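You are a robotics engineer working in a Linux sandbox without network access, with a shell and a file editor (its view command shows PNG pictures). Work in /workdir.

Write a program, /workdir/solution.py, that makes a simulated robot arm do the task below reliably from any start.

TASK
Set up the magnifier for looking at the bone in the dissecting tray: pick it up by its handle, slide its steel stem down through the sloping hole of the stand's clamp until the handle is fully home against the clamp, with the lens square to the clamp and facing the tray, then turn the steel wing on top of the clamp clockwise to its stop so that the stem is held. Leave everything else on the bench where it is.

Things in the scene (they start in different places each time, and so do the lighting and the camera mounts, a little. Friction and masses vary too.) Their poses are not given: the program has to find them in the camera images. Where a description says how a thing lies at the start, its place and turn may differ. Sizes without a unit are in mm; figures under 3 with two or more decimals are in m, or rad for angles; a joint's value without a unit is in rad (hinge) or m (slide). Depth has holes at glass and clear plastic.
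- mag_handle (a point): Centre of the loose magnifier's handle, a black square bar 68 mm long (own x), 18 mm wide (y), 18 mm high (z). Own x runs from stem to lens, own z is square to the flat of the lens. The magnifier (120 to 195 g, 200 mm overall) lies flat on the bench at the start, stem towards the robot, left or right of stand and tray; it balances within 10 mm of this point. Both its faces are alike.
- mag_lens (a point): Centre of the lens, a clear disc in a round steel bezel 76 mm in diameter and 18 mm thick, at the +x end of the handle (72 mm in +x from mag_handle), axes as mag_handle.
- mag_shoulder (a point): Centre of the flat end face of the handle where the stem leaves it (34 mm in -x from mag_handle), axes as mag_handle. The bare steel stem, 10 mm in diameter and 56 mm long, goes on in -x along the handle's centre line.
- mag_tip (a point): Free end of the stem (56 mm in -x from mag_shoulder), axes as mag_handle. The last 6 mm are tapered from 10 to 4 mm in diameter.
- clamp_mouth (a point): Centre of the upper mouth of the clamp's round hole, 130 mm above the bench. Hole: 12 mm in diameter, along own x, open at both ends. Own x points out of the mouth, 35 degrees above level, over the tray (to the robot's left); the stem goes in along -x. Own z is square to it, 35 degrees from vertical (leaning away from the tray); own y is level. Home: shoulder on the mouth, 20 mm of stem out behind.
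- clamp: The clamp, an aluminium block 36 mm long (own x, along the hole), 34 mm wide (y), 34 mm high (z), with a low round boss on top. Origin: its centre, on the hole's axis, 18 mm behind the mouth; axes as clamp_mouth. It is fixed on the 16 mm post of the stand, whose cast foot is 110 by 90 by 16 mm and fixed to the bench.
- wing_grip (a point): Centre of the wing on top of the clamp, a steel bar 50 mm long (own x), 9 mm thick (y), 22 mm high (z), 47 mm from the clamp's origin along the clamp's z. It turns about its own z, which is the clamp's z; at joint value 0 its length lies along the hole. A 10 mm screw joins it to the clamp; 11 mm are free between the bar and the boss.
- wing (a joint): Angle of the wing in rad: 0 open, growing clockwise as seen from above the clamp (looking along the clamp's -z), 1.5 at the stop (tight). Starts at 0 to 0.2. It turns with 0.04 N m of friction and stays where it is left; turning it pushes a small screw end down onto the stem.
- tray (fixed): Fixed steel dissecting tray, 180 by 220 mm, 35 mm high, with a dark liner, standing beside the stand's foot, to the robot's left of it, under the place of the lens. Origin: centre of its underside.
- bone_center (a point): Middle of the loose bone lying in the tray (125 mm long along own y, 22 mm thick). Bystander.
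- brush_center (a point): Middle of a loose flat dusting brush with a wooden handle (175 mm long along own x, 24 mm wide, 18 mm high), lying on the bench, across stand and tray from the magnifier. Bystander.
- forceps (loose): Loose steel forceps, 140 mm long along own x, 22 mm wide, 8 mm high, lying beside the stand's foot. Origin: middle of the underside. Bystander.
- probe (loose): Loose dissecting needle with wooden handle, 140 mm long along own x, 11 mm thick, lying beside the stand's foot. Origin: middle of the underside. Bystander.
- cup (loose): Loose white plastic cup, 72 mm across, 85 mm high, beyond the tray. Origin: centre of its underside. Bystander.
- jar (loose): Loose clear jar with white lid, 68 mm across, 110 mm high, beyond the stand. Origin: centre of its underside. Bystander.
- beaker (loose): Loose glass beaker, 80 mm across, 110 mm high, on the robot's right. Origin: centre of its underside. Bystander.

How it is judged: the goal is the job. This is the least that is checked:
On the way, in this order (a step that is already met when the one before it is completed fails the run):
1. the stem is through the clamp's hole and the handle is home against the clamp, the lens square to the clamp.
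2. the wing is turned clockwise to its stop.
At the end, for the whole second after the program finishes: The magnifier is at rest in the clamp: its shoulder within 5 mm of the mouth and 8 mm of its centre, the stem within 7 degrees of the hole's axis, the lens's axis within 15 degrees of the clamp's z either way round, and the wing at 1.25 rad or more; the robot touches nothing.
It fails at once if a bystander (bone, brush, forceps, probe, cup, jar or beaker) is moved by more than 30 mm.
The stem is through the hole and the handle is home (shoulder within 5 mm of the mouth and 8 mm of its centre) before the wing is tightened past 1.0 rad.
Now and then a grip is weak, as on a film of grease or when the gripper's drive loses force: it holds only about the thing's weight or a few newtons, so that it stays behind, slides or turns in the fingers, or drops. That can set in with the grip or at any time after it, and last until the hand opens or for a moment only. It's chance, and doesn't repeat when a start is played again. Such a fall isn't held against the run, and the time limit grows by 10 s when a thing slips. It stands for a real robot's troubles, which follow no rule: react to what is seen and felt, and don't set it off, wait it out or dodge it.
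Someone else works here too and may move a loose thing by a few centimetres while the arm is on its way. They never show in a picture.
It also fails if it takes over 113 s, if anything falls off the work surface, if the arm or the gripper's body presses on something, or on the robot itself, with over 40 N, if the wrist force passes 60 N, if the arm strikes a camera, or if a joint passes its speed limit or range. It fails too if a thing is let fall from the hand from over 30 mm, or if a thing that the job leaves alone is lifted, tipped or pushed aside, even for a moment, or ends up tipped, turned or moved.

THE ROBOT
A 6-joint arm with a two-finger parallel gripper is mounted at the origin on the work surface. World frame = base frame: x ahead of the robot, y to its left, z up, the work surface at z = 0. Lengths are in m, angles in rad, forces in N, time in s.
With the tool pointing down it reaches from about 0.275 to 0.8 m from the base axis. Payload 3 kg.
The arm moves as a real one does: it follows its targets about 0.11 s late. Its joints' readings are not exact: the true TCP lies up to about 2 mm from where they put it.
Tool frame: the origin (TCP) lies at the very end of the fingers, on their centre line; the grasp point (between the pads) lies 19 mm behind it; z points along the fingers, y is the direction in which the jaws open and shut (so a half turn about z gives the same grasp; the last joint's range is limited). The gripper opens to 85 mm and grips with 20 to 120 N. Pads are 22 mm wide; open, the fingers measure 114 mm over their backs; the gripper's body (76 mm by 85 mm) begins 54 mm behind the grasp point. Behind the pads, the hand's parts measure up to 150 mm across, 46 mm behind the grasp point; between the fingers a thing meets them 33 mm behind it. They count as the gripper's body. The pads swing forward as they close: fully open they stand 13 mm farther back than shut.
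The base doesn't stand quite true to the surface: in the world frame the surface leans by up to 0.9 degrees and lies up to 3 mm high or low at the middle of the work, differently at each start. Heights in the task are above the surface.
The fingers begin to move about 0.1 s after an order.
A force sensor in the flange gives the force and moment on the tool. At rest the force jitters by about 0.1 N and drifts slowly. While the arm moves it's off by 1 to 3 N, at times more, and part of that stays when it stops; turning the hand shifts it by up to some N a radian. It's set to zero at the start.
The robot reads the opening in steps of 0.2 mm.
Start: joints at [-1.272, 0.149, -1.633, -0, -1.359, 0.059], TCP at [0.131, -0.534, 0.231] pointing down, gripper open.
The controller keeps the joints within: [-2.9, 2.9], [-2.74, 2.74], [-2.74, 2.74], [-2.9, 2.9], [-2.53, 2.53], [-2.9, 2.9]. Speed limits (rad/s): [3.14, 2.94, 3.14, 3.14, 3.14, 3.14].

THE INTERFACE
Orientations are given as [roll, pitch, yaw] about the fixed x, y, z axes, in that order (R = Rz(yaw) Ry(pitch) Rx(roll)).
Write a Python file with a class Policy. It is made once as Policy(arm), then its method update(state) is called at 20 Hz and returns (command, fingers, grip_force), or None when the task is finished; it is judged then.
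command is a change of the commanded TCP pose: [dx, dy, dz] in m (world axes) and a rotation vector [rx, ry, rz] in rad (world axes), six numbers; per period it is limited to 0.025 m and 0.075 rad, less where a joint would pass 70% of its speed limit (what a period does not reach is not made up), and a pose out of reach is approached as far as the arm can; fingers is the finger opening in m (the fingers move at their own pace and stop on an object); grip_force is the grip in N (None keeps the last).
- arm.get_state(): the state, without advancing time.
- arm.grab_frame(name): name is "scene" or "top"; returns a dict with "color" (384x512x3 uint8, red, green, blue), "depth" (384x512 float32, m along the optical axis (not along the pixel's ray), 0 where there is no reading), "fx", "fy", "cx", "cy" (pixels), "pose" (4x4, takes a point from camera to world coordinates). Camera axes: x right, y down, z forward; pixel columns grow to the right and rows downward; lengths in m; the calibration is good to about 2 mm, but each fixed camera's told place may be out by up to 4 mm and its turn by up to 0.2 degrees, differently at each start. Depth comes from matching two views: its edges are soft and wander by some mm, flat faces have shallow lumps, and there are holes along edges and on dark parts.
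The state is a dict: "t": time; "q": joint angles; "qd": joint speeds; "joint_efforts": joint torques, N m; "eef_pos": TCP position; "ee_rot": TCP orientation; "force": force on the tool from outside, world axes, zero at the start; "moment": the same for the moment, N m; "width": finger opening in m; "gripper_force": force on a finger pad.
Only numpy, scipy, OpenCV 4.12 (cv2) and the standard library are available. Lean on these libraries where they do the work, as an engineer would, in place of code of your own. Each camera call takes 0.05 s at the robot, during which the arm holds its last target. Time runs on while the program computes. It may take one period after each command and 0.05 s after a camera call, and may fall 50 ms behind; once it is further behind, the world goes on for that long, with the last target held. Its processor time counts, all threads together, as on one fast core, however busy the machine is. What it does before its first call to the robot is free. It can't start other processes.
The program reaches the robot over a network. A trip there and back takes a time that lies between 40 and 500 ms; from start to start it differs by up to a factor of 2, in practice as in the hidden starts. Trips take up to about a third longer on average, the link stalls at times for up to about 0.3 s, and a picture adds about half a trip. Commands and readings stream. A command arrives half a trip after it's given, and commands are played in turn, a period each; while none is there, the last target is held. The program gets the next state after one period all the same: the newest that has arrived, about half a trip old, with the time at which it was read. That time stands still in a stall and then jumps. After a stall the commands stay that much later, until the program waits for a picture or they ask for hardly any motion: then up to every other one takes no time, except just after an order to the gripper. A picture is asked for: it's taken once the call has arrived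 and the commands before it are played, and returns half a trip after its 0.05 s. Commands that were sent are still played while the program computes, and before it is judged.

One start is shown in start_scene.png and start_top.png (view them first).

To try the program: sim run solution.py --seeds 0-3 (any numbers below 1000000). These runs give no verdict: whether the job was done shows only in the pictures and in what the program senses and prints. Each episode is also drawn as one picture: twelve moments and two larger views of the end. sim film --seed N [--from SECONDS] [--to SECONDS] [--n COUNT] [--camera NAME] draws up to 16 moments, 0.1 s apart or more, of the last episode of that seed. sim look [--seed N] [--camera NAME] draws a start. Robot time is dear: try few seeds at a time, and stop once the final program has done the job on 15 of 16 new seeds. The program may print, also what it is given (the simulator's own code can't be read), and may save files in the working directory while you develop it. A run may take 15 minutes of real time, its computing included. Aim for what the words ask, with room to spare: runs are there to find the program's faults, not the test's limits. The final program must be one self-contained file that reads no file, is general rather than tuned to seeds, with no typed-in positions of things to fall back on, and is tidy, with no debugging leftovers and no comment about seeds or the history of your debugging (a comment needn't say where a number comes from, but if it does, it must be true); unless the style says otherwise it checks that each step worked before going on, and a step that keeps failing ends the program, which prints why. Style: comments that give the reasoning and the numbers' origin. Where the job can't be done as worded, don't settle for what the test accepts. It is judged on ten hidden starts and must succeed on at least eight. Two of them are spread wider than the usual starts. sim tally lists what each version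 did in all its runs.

View /workdir/start_scene.png

View /workdir/start_top.png

```bash
cd /workdir; ls -la; sim --help; sim run --help; sim film --help; sim look --help; python3 -V; nproc; python3 -c "import matplotlib; print(matplotlib.__version__)"
```

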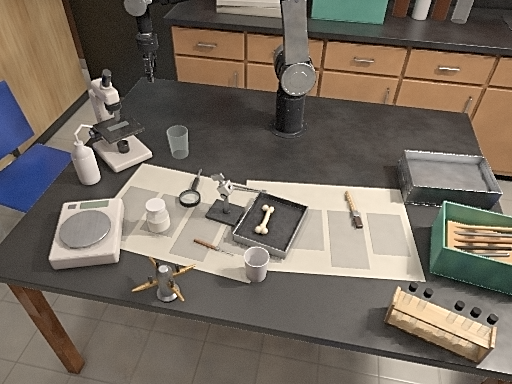

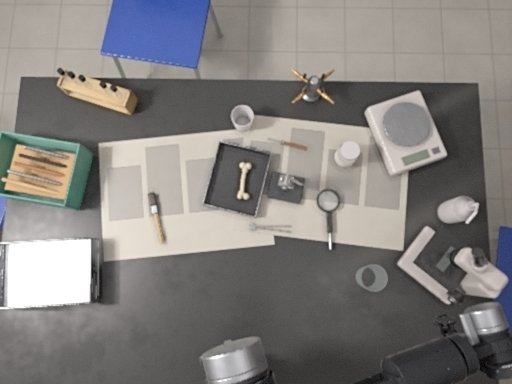

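```text
total 564
drwxr-xr-x  3 agent agent   4096 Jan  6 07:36 .
drwxr-xr-x 23 root  root    4096 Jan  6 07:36 ..
drwxr-xr-x  2 agent agent   4096 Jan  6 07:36 pics
-rw-r--r--  1 agent agent 319391 Jan  1  1970 start_scene.png
-rw-r--r--  1 agent agent 243165 Jan  1  1970 start_top.png
usage: sim [-h] {run,look,film,tally} ...

positional arguments:
  {run,look,film,tally}

options:
  -h, --help            show this help message and exit
usage: sim run [-h] [--seeds SEEDS] [--film] program

positional arguments:
  program

options:
  -h, --help     show this help message and exit
  --seeds SEEDS
  --film
usage: sim film [-h] [--seed SEED] [--from START] [--to STOP] [--n N]
                [--camera CAMERA]

options:
  -h, --help       show this help message and exit
  --seed SEED
  --from START
  --to STOP
  --n N
  --camera CAMERA
usage: sim look [-h] [--seed SEED] [--camera CAMERA]

options:
  -h, --help       show this help message and exit
  --seed SEED
  --camera CAMERA
Python 3.13.15
4
Traceback (most recent call last):
  File "<string>", line 1, in <module>
    import matplotlib; print(matplotlib.__version__)
    ^^^^^^^^^^^^^^^^^
ModuleNotFoundError: No module named 'matplotlib'
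```

```bash
cd /workdir; mkdir -p data; cat > cap.py <<'E'
import numpy as np, pickle, time, os
class Policy:
    def __init__(s, arm):
        s.arm=arm
        d={'st':arm.get_state(),'scene':[],'top':[]}
        for i in range(4):
            for n in ('scene','top'):
                d[n].append(arm.grab_frame(n))
                print(n, arm.get_state()['t'])
        k=len(os.listdir('/workdir/data'))
        pickle.dump(d,open(f'/workdir/data/c{k}.pkl','wb'))
        print(k,d['st'])
        for n in ('scene','top'):
            print({a:b for a,b in d[n][0].items() if a not in('color','depth')})
    def update(s,st): return None
E
time sim run cap.py --seeds 0-3; ls data pics; sim tally
```

```text
seed 0: ran (5.87 s)
  peaks (forces smoothed over 0.04 s; joint_speed as a share of its limit): {'wrist_N': 0.02, 'joint_speed': 0.0}
  printed:
    scene 0.4
    top 0.9667
    scene 1.5417
    top 2.1083
    scene 2.6833
    top 3.25
    scene 3.825
    top 4.4
    2 {'t': 0.0, 'q': array([-1.27209854e+00,  1.49601142e-01, -1.63354208e+00,  8.17861643e-05,
           -1.35950289e+00,  5.88946302e-02]), 'qd': array([ 0.00131883, -0.00073689, -0.00198284, -0.0005687 , -0.00257376,
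            0.00035101]), 'joint_efforts': array([-8.07231196e-02, -3.43233503e+01,  2.54253409e+01, -7.09502420e-01,
            1.55514285e-02,  3.23180662e-03]), 'eef_pos': array([ 0.13059602, -0.53401526,  0.23075361]), 'ee_rot': array([-3.14157485e+00,  1.05633729e-03, -1.33101035e+00]), 'force': array([0., 0., 0.]), 'moment': array([-5.39419678e-05, -7.58980720e-04,  4.59115331e-04]), 'gripper_force': 0.0, 'width': 0.08537399999999999}
    {'fx': 403.202097899632, 'fy': 403.202097899632, 'cx': 251.3142845505581, 'cy': 193.3684062403954, 'pose': array([[-0.16333077,  0.66826134, -0.72577534,  1.49492628],
           [ 0.9864685 ,  0.12124501, -0.11036101,  0.09987331],
           [ 0.01424665, -0.73397986, -0.6790218 ,  0.98237806],
           [ 0.        ,  0.        ,  0.        ,  1.        ]])}
    {'fx': 451.0751555303373, 'fy': 451.0751555303373, 'cx': 250.16522723389465, 'cy': 187.06360366183307, 'pose': array([[ 0.02227945, -0.97976485,  0.19890819,  0.28843338],
           [-0.99974069, -0.02089677,  0.00904816, -0.05148143],
           [-0.00470853, -0.1990582 , -0.97997636,  1.48969708],
           [ 0.        ,  0.        ,  0.        ,  1.        ]])}
seed 1: ran (4.75 s)
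  peaks (forces smoothed over 0.04 s; joint_speed as a share of its limit): {'wrist_N': 0.02, 'joint_speed': 0.0}
  printed:
    scene 0.3083
    top 0.7333
    scene 1.1667
    top 1.6
    scene 2.0333
    top 2.4583
    scene 2.8917
    top 3.325
    0 {'t': 0.0, 'q': array([-1.27211189e+00,  1.49606064e-01, -1.63354449e+00,  7.56977854e-05,
           -1.35950043e+00,  5.89011414e-02]), 'qd': array([-4.86670588e-04,  3.91105447e-04, -2.08642274e-03, -4.46320499e-05,
            2.61072202e-03,  1.82653202e-03]), 'joint_efforts': array([ 3.06717569e-01, -2.52324636e+01,  2.53847944e+01, -6.76506079e-01,
            1.29910020e-02,  7.47621823e-03]), 'eef_pos': array([ 0.13058695, -0.53401715,  0.23075002]), 'ee_rot': array([-3.14158109e+00,  1.06084633e-03, -1.33102894e+00]), 'force': array([0., 0., 0.]), 'moment': array([0.00879702, 0.00586434, 0.00331481]), 'gripper_force': 0.0, 'width': 0.08537399999999999}
    {'fx': 403.202097899632, 'fy': 403.202097899632, 'cx': 251.3142845505581, 'cy': 193.3684062403954, 'pose': array([[-0.17460725,  0.67903857, -0.71303502,  1.49007201],
           [ 0.98454178,  0.11027113, -0.13607997,  0.12903788],
           [-0.01377637, -0.72577331, -0.68779598,  0.96954139],
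           [ 0.        ,  0.        ,  0.        ,  1.        ]])}
    {'fx': 451.0751555303373, 'fy': 451.0751555303373, 'cx': 250.16522723389465, 'cy': 187.06360366183307, 'pose': array([[-0.09962301, -0.97630864,  0.19208515,  0.30816038],
           [-0.99502366,  0.09740376, -0.0209861 , -0.01791419],
           [ 0.0017791 , -0.19321996, -0.98115385,  1.47375101],
           [ 0.        ,  0.        ,  0.        ,  1.        ]])}
seed 2: ran (5.18 s)
  peaks (forces smoothed over 0.04 s; joint_speed as a share of its limit): {'wrist_N': 0.02, 'joint_speed': 0.0}
  printed:
    scene 0.3417
    top 0.8333
    scene 1.3167
    top 1.8
    scene 2.2833
    top 2.775
    scene 3.2583
    top 3.7417
    1 {'t': 0.0, 'q': array([-1.27208908e+00,  1.49602786e-01, -1.63354406e+00,  8.23697317e-05,
           -1.35950520e+00,  5.89032061e-02]), 'qd': array([-0.0006132 , -0.00105784,  0.00137068,  0.00077447,  0.00077264,
           -0.00169099]), 'joint_efforts': array([-1.71836093e-01, -2.50710571e+01,  2.02165165e+01, -7.17134874e-01,
            1.86854733e-02, -5.73506451e-03]), 'eef_pos': array([ 0.13060075, -0.53401237,  0.2307517 ]), 'ee_rot': array([-3.14157464e+00,  1.06229894e-03, -1.33100960e+00]), 'force': array([0., 0., 0.]), 'moment': array([-0.00013504,  0.00127801,  0.00096374]), 'gripper_force': 0.0, 'width': 0.08537399999999999}
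    {'fx': 403.202097899632, 'fy': 403.202097899632, 'cx': 251.3142845505581, 'cy': 193.3684062403954, 'pose': array([[-0.18474626,  0.67037804, -0.71865297,  1.46524823],
           [ 0.98250811,  0.1433795 , -0.11882819,  0.1225293 ],
           [ 0.0233803 , -0.72803544, -0.68514069,  0.97876013],
           [ 0.        ,  0.        ,  0.        ,  1.        ]])}
    {'fx': 451.0751555303373, 'fy': 451.0751555303373, 'cx': 250.16522723389465, 'cy': 187.06360366183307, 'pose': array([[ 0.12383851, -0.97156473,  0.20180681,  0.28205546],
           [-0.99225225, -0.11920011,  0.03502564, -0.062113  ],
           [-0.00997429, -0.20458079, -0.97879886,  1.46796117],
           [ 0.        ,  0.        ,  0.        ,  1.        ]])}
seed 3: ran (6.66 s)
  peaks (forces smoothed over 0.04 s; joint_speed as a share of its limit): {'wrist_N': 0.03, 'joint_speed': 0.0}
  printed:
    scene 0.4583
    top 1.1333
    scene 1.8083
    top 2.4667
    scene 3.1333
    top 3.8083
    scene 4.4833
    top 5.15
    3 {'t': 0.0, 'q': array([-1.27208298e+00,  1.49607489e-01, -1.63354444e+00,  8.44581582e-05,
           -1.35949602e+00,  5.88999285e-02]), 'qd': array([-0.00082452,  0.00119118, -0.00060064,  0.0008258 ,  0.00095061,
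           -0.00088832]), 'joint_efforts': array([-3.92165174e-01, -2.53378157e+01,  2.01507895e+01, -7.28151992e-01,
            1.43910955e-03, -1.20561716e-03]), 'eef_pos': array([ 0.13060537, -0.53401377,  0.23074883]), 'ee_rot': array([-3.14157236e+00,  1.05832319e-03, -1.33100066e+00]), 'force': array([0., 0., 0.]), 'moment': array([-0.0069254 ,  0.00108471,  0.00527941]), 'gripper_force': 0.0, 'width': 0.08537399999999999}
    {'fx': 403.202097899632, 'fy': 403.202097899632, 'cx': 251.3142845505581, 'cy': 193.3684062403954, 'pose': array([[-0.1918896 ,  0.67207667, -0.71518622,  1.46956956],
           [ 0.98141493,  0.13009539, -0.14106709,  0.12779794],
           [-0.00176547, -0.72896374, -0.68455003,  0.98772165],
           [ 0.        ,  0.        ,  0.        ,  1.        ]])}
    {'fx': 451.0751555303373, 'fy': 451.0751555303373, 'cx': 250.16522723389465, 'cy': 187.06360366183307, 'pose': array([[ 0.01474952, -0.98347489,  0.18044274,  0.29274913],
           [-0.99986563, -0.01321586,  0.00969874, -0.05694188],
           [-0.00715377, -0.18056155, -0.98353767,  1.49645845],
           [ 0.        ,  0.        ,  0.        ,  1.        ]])}
4 run
data:
c0.pkl
c1.pkl
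c2.pkl
c3.pkl

pics:
version 1, cap.py: 4 runs, on seeds 0-3; peak wrist force 0 N, highest fall 0 mm, largest shift of a thing to be left alone 0 mm
The program as it stands hasn't run.

real	0m9.515s
user	0m0.027s
sys	0m0.000s
```

```bash
cd /workdir; cat > viz.py <<'E'
import numpy as np, pickle, cv2, sys
def cloud(f,depth=None):
    d=f['depth'] if depth is None else depth
    v,u=np.mgrid[:384,:512]
    P=np.stack([(u-f['cx'])/f['fx']*d,(v-f['cy'])/f['fy']*d,d],-1)
    return P@f['pose'][:3,:3].T+f['pose'][:3,3]
def proj(f,p):
    c=(np.asarray(p)-f['pose'][:3,3])@f['pose'][:3,:3]
    return np.stack([c[...,0]/c[...,2]*f['fx']+f['cx'],c[...,1]/c[...,2]*f['fy']+f['cy']],-1)
if __name__=='__main__':
  for k in range(4):
    d=pickle.load(open(f'data/c{k}.pkl','rb'))
    rows=[]
    for n in('top','scene'):
        f=d[n][0]
        u,v=proj(f,[0.58,-0.1,0.05]).astype(int)
        sl=np.s_[v-55:v+55,u-80:u+80]
        P=cloud(f); h=np.clip((P[...,2]+0.02)/0.22,0,1)
        H=cv2.applyColorMap((h*255).astype(np.uint8),cv2.COLORMAP_TURBO); H[f['depth']==0]=0
        rows.append(np.hstack([cv2.resize(a,None,fx=6,fy=6,interpolation=cv2.INTER_NEAREST if i else cv2.INTER_CUBIC) for i,a in enumerate((f['color'][sl][...,::-1],H[sl]))]))
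    cv2.imwrite(f'pics/z{k}.png',np.vstack(rows))
E
python3 viz.py
```

View /workdir/pics/z0.png

View /workdir/pics/z1.png

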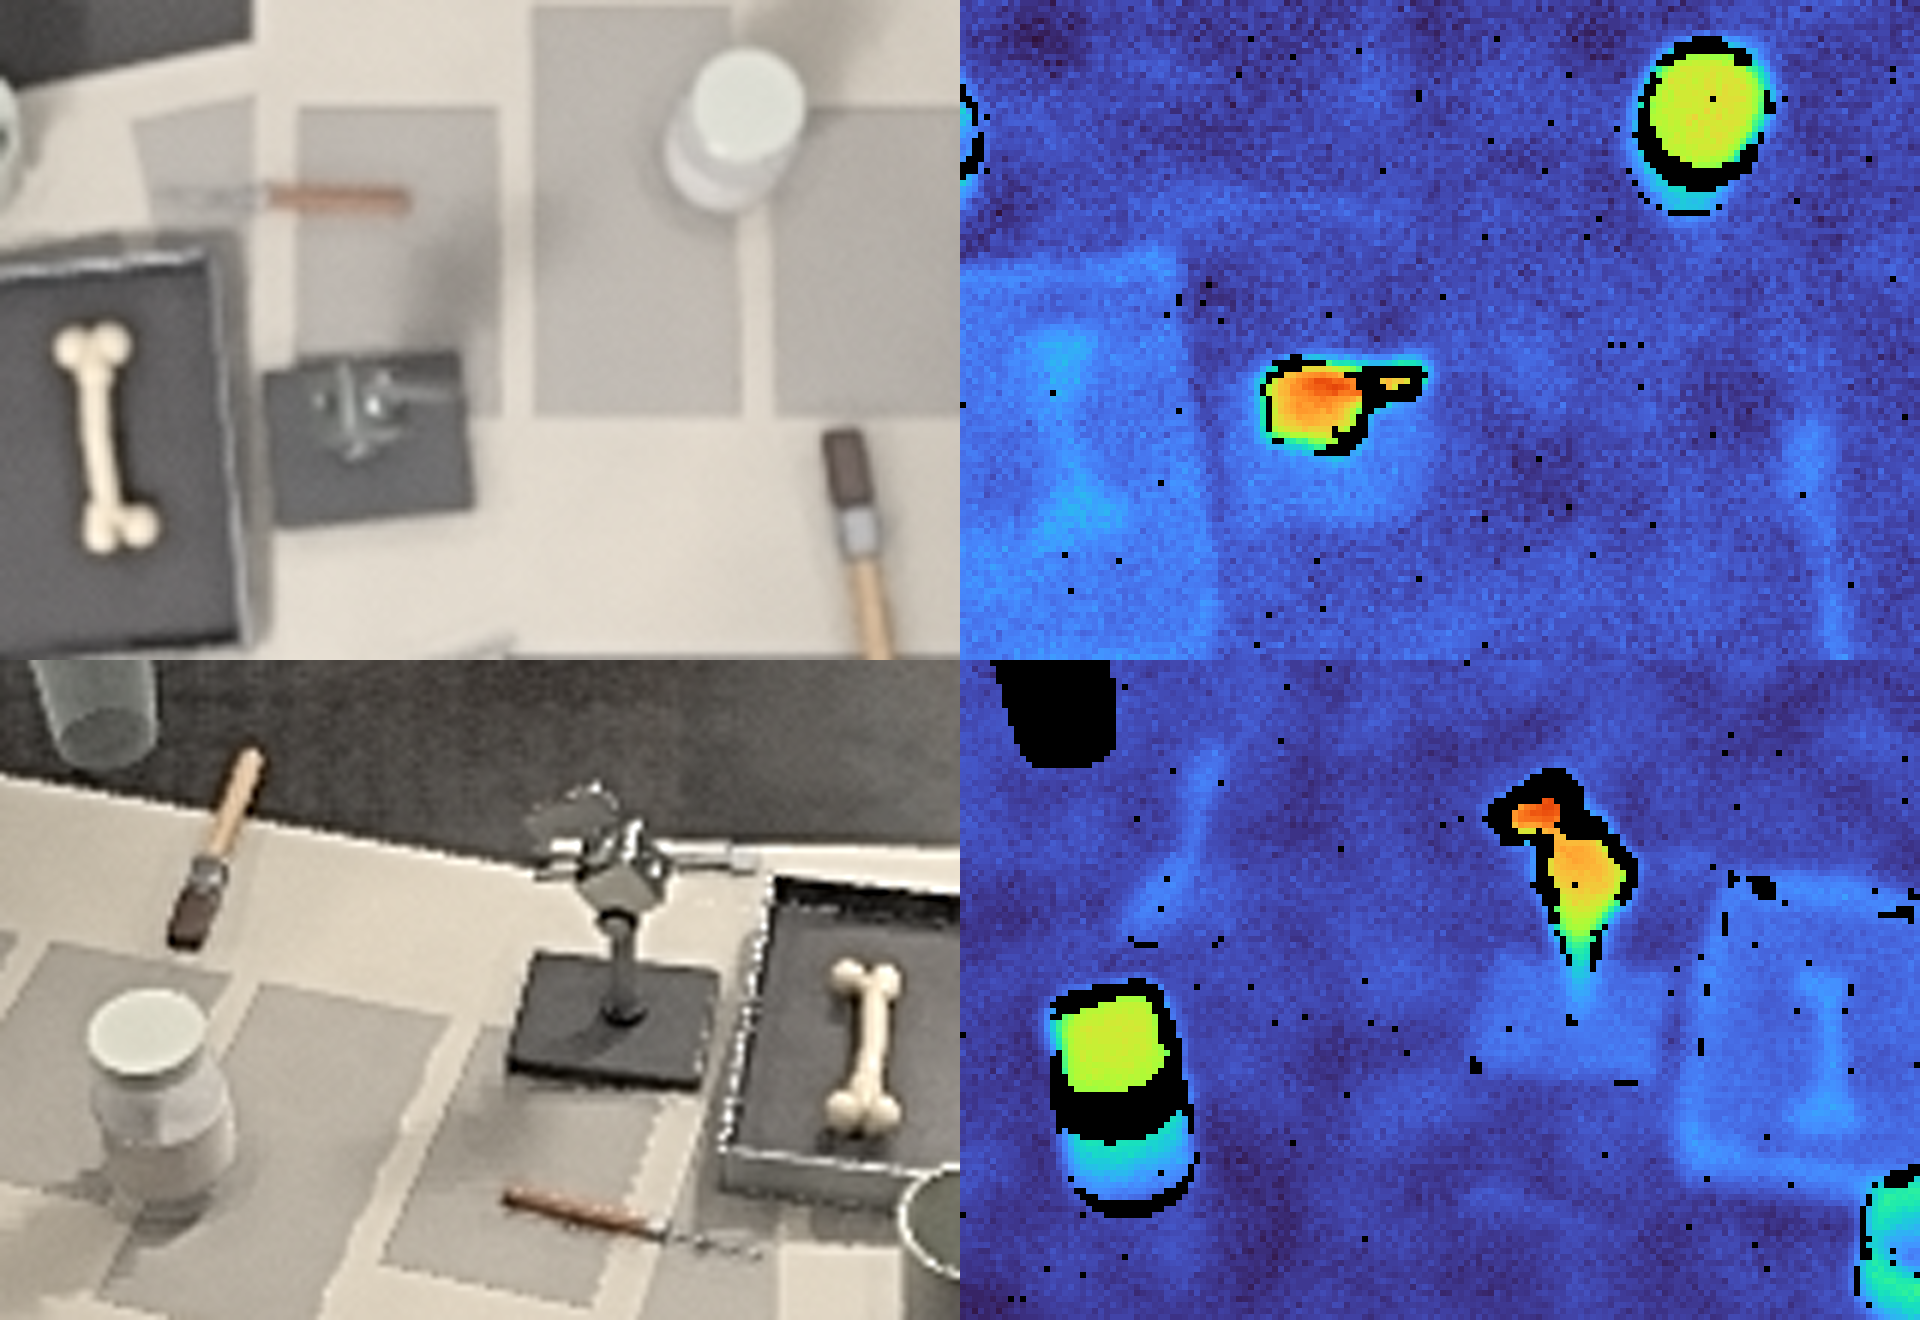

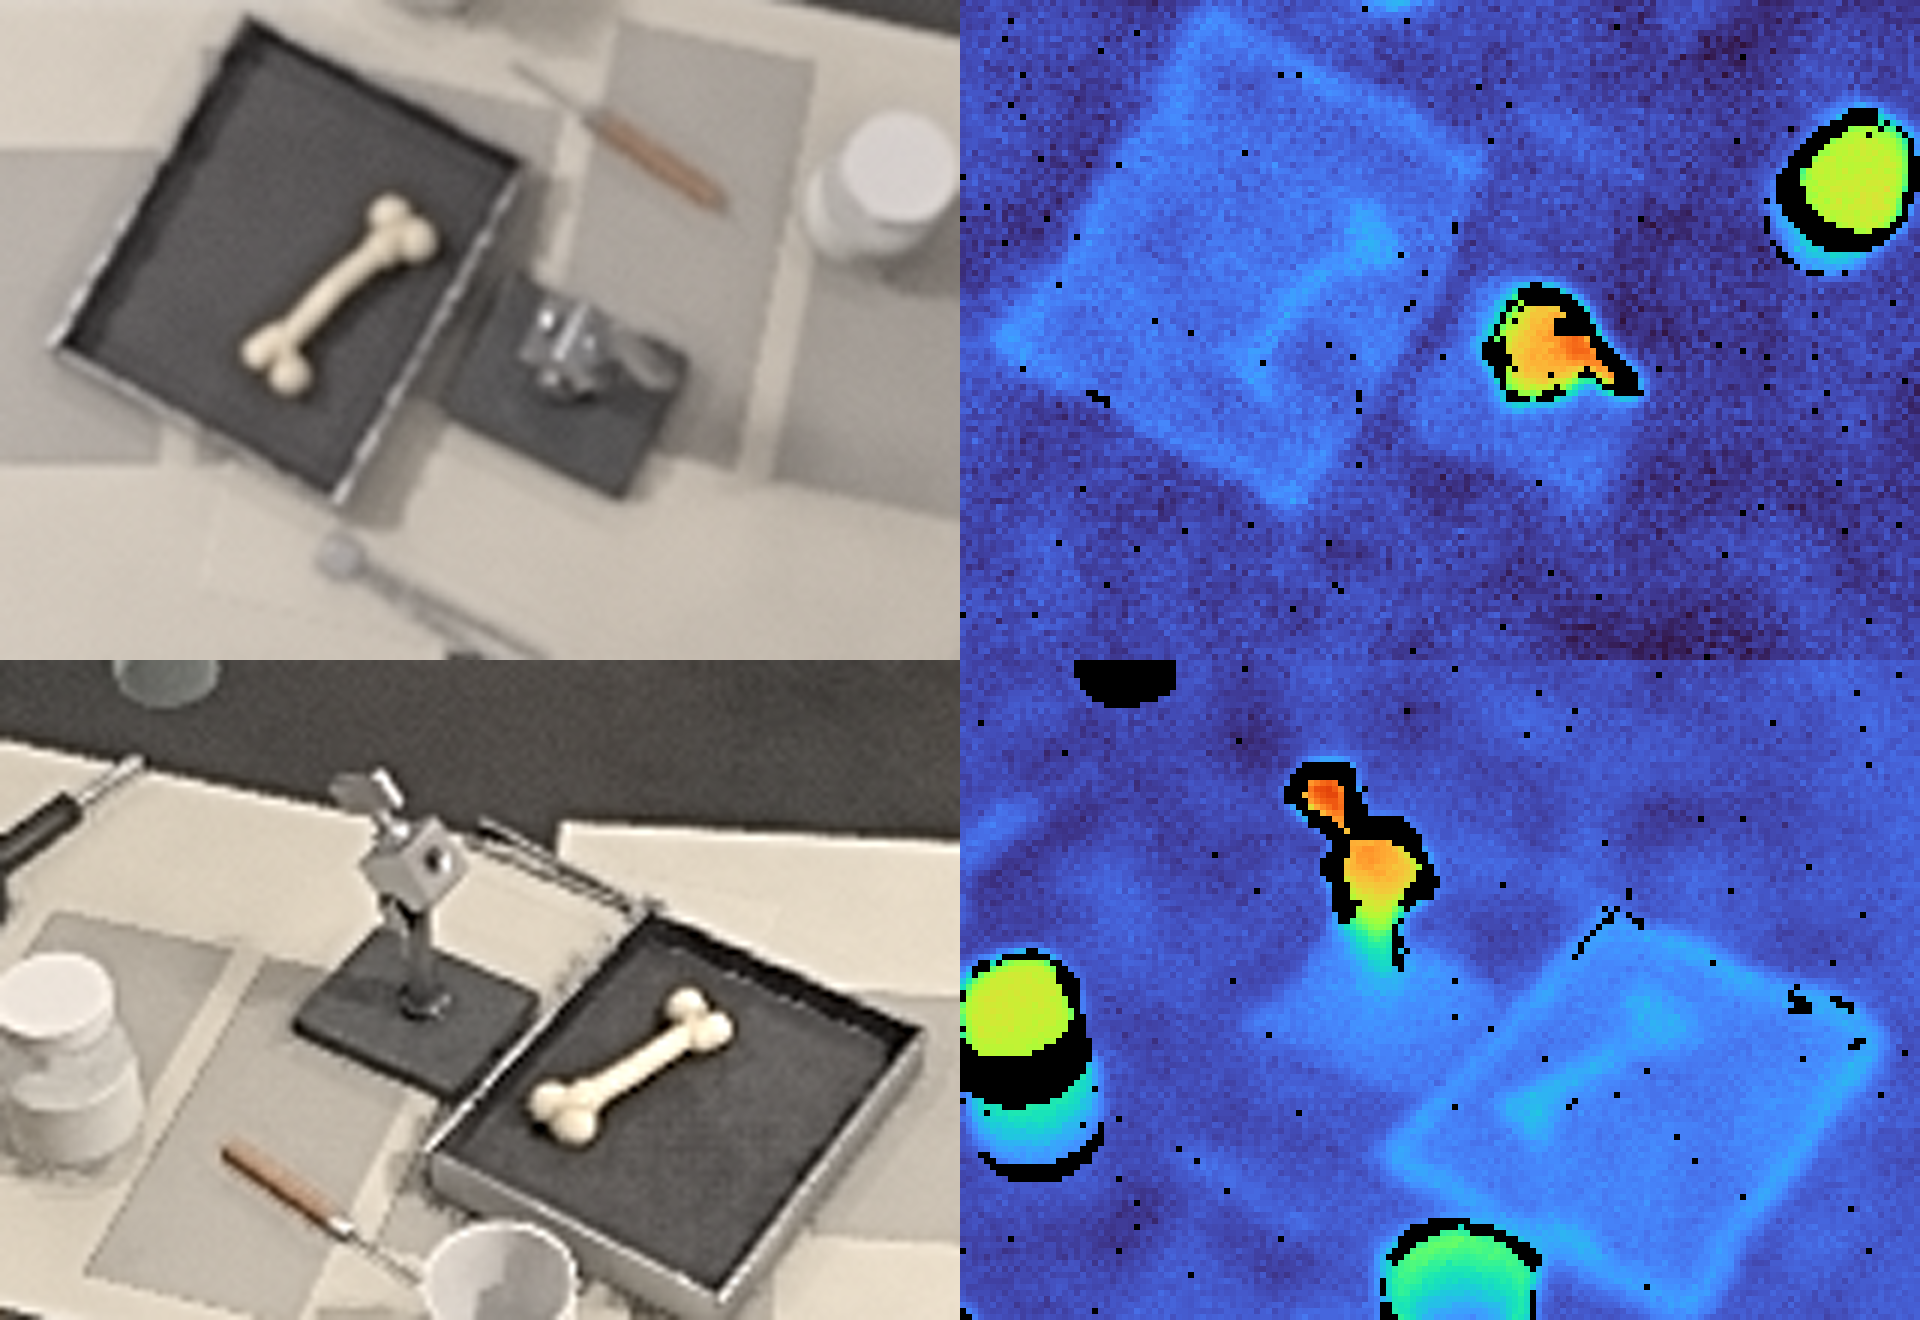

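```bash
cd /workdir; sim look --seed 5; sim look --seed 6 --camera top; sim look --seed 6 --camera foo; ls -la pics; python3 -c "
import pickle,numpy as np,cv2
rows=[]
for k in range(4):
    d=pickle.load(open(f'data/c{k}.pkl','rb'))
    rows.append(np.hstack([d[n][0]['color'][...,::-1] for n in('top','scene')]))
    a,b=d['top'][0],d['top'][1]
    m=(a['depth']>0)&(b['depth']>0)
    print(np.std(a['color'].astype(float)-b['color']),np.median(abs(a['depth']-b['depth'])[m]))
cv2.imwrite('pics/all.png',np.vstack([np.hstack(rows[:2]),np.hstack(rows[2:])]))"
```

View /workdir/pics/all.png

```text
picture: /workdir/pics/look_1.png
picture: /workdir/pics/look_2.png
total 7380
drwxr-xr-x 2 agent agent    4096 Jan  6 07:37 .
drwxr-xr-x 4 agent agent    4096 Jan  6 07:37 ..
-rw-r--r-- 1 agent agent  320302 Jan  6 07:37 look_1.png
-rw-r--r-- 1 agent agent  251159 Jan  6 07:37 look_2.png
-rw-r--r-- 1 agent agent 1742538 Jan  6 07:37 z0.png
-rw-r--r-- 1 agent agent 1766368 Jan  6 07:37 z1.png
-rw-r--r-- 1 agent agent 1702183 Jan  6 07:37 z2.png
-rw-r--r-- 1 agent agent 1749207 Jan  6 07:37 z3.png
2.0871037158930594 0.004152894
2.1709475905616817 0.0041331053
2.2102289950797886 0.004172802
2.188803685058357 0.0041366816
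refused: cameras: scene, top
```

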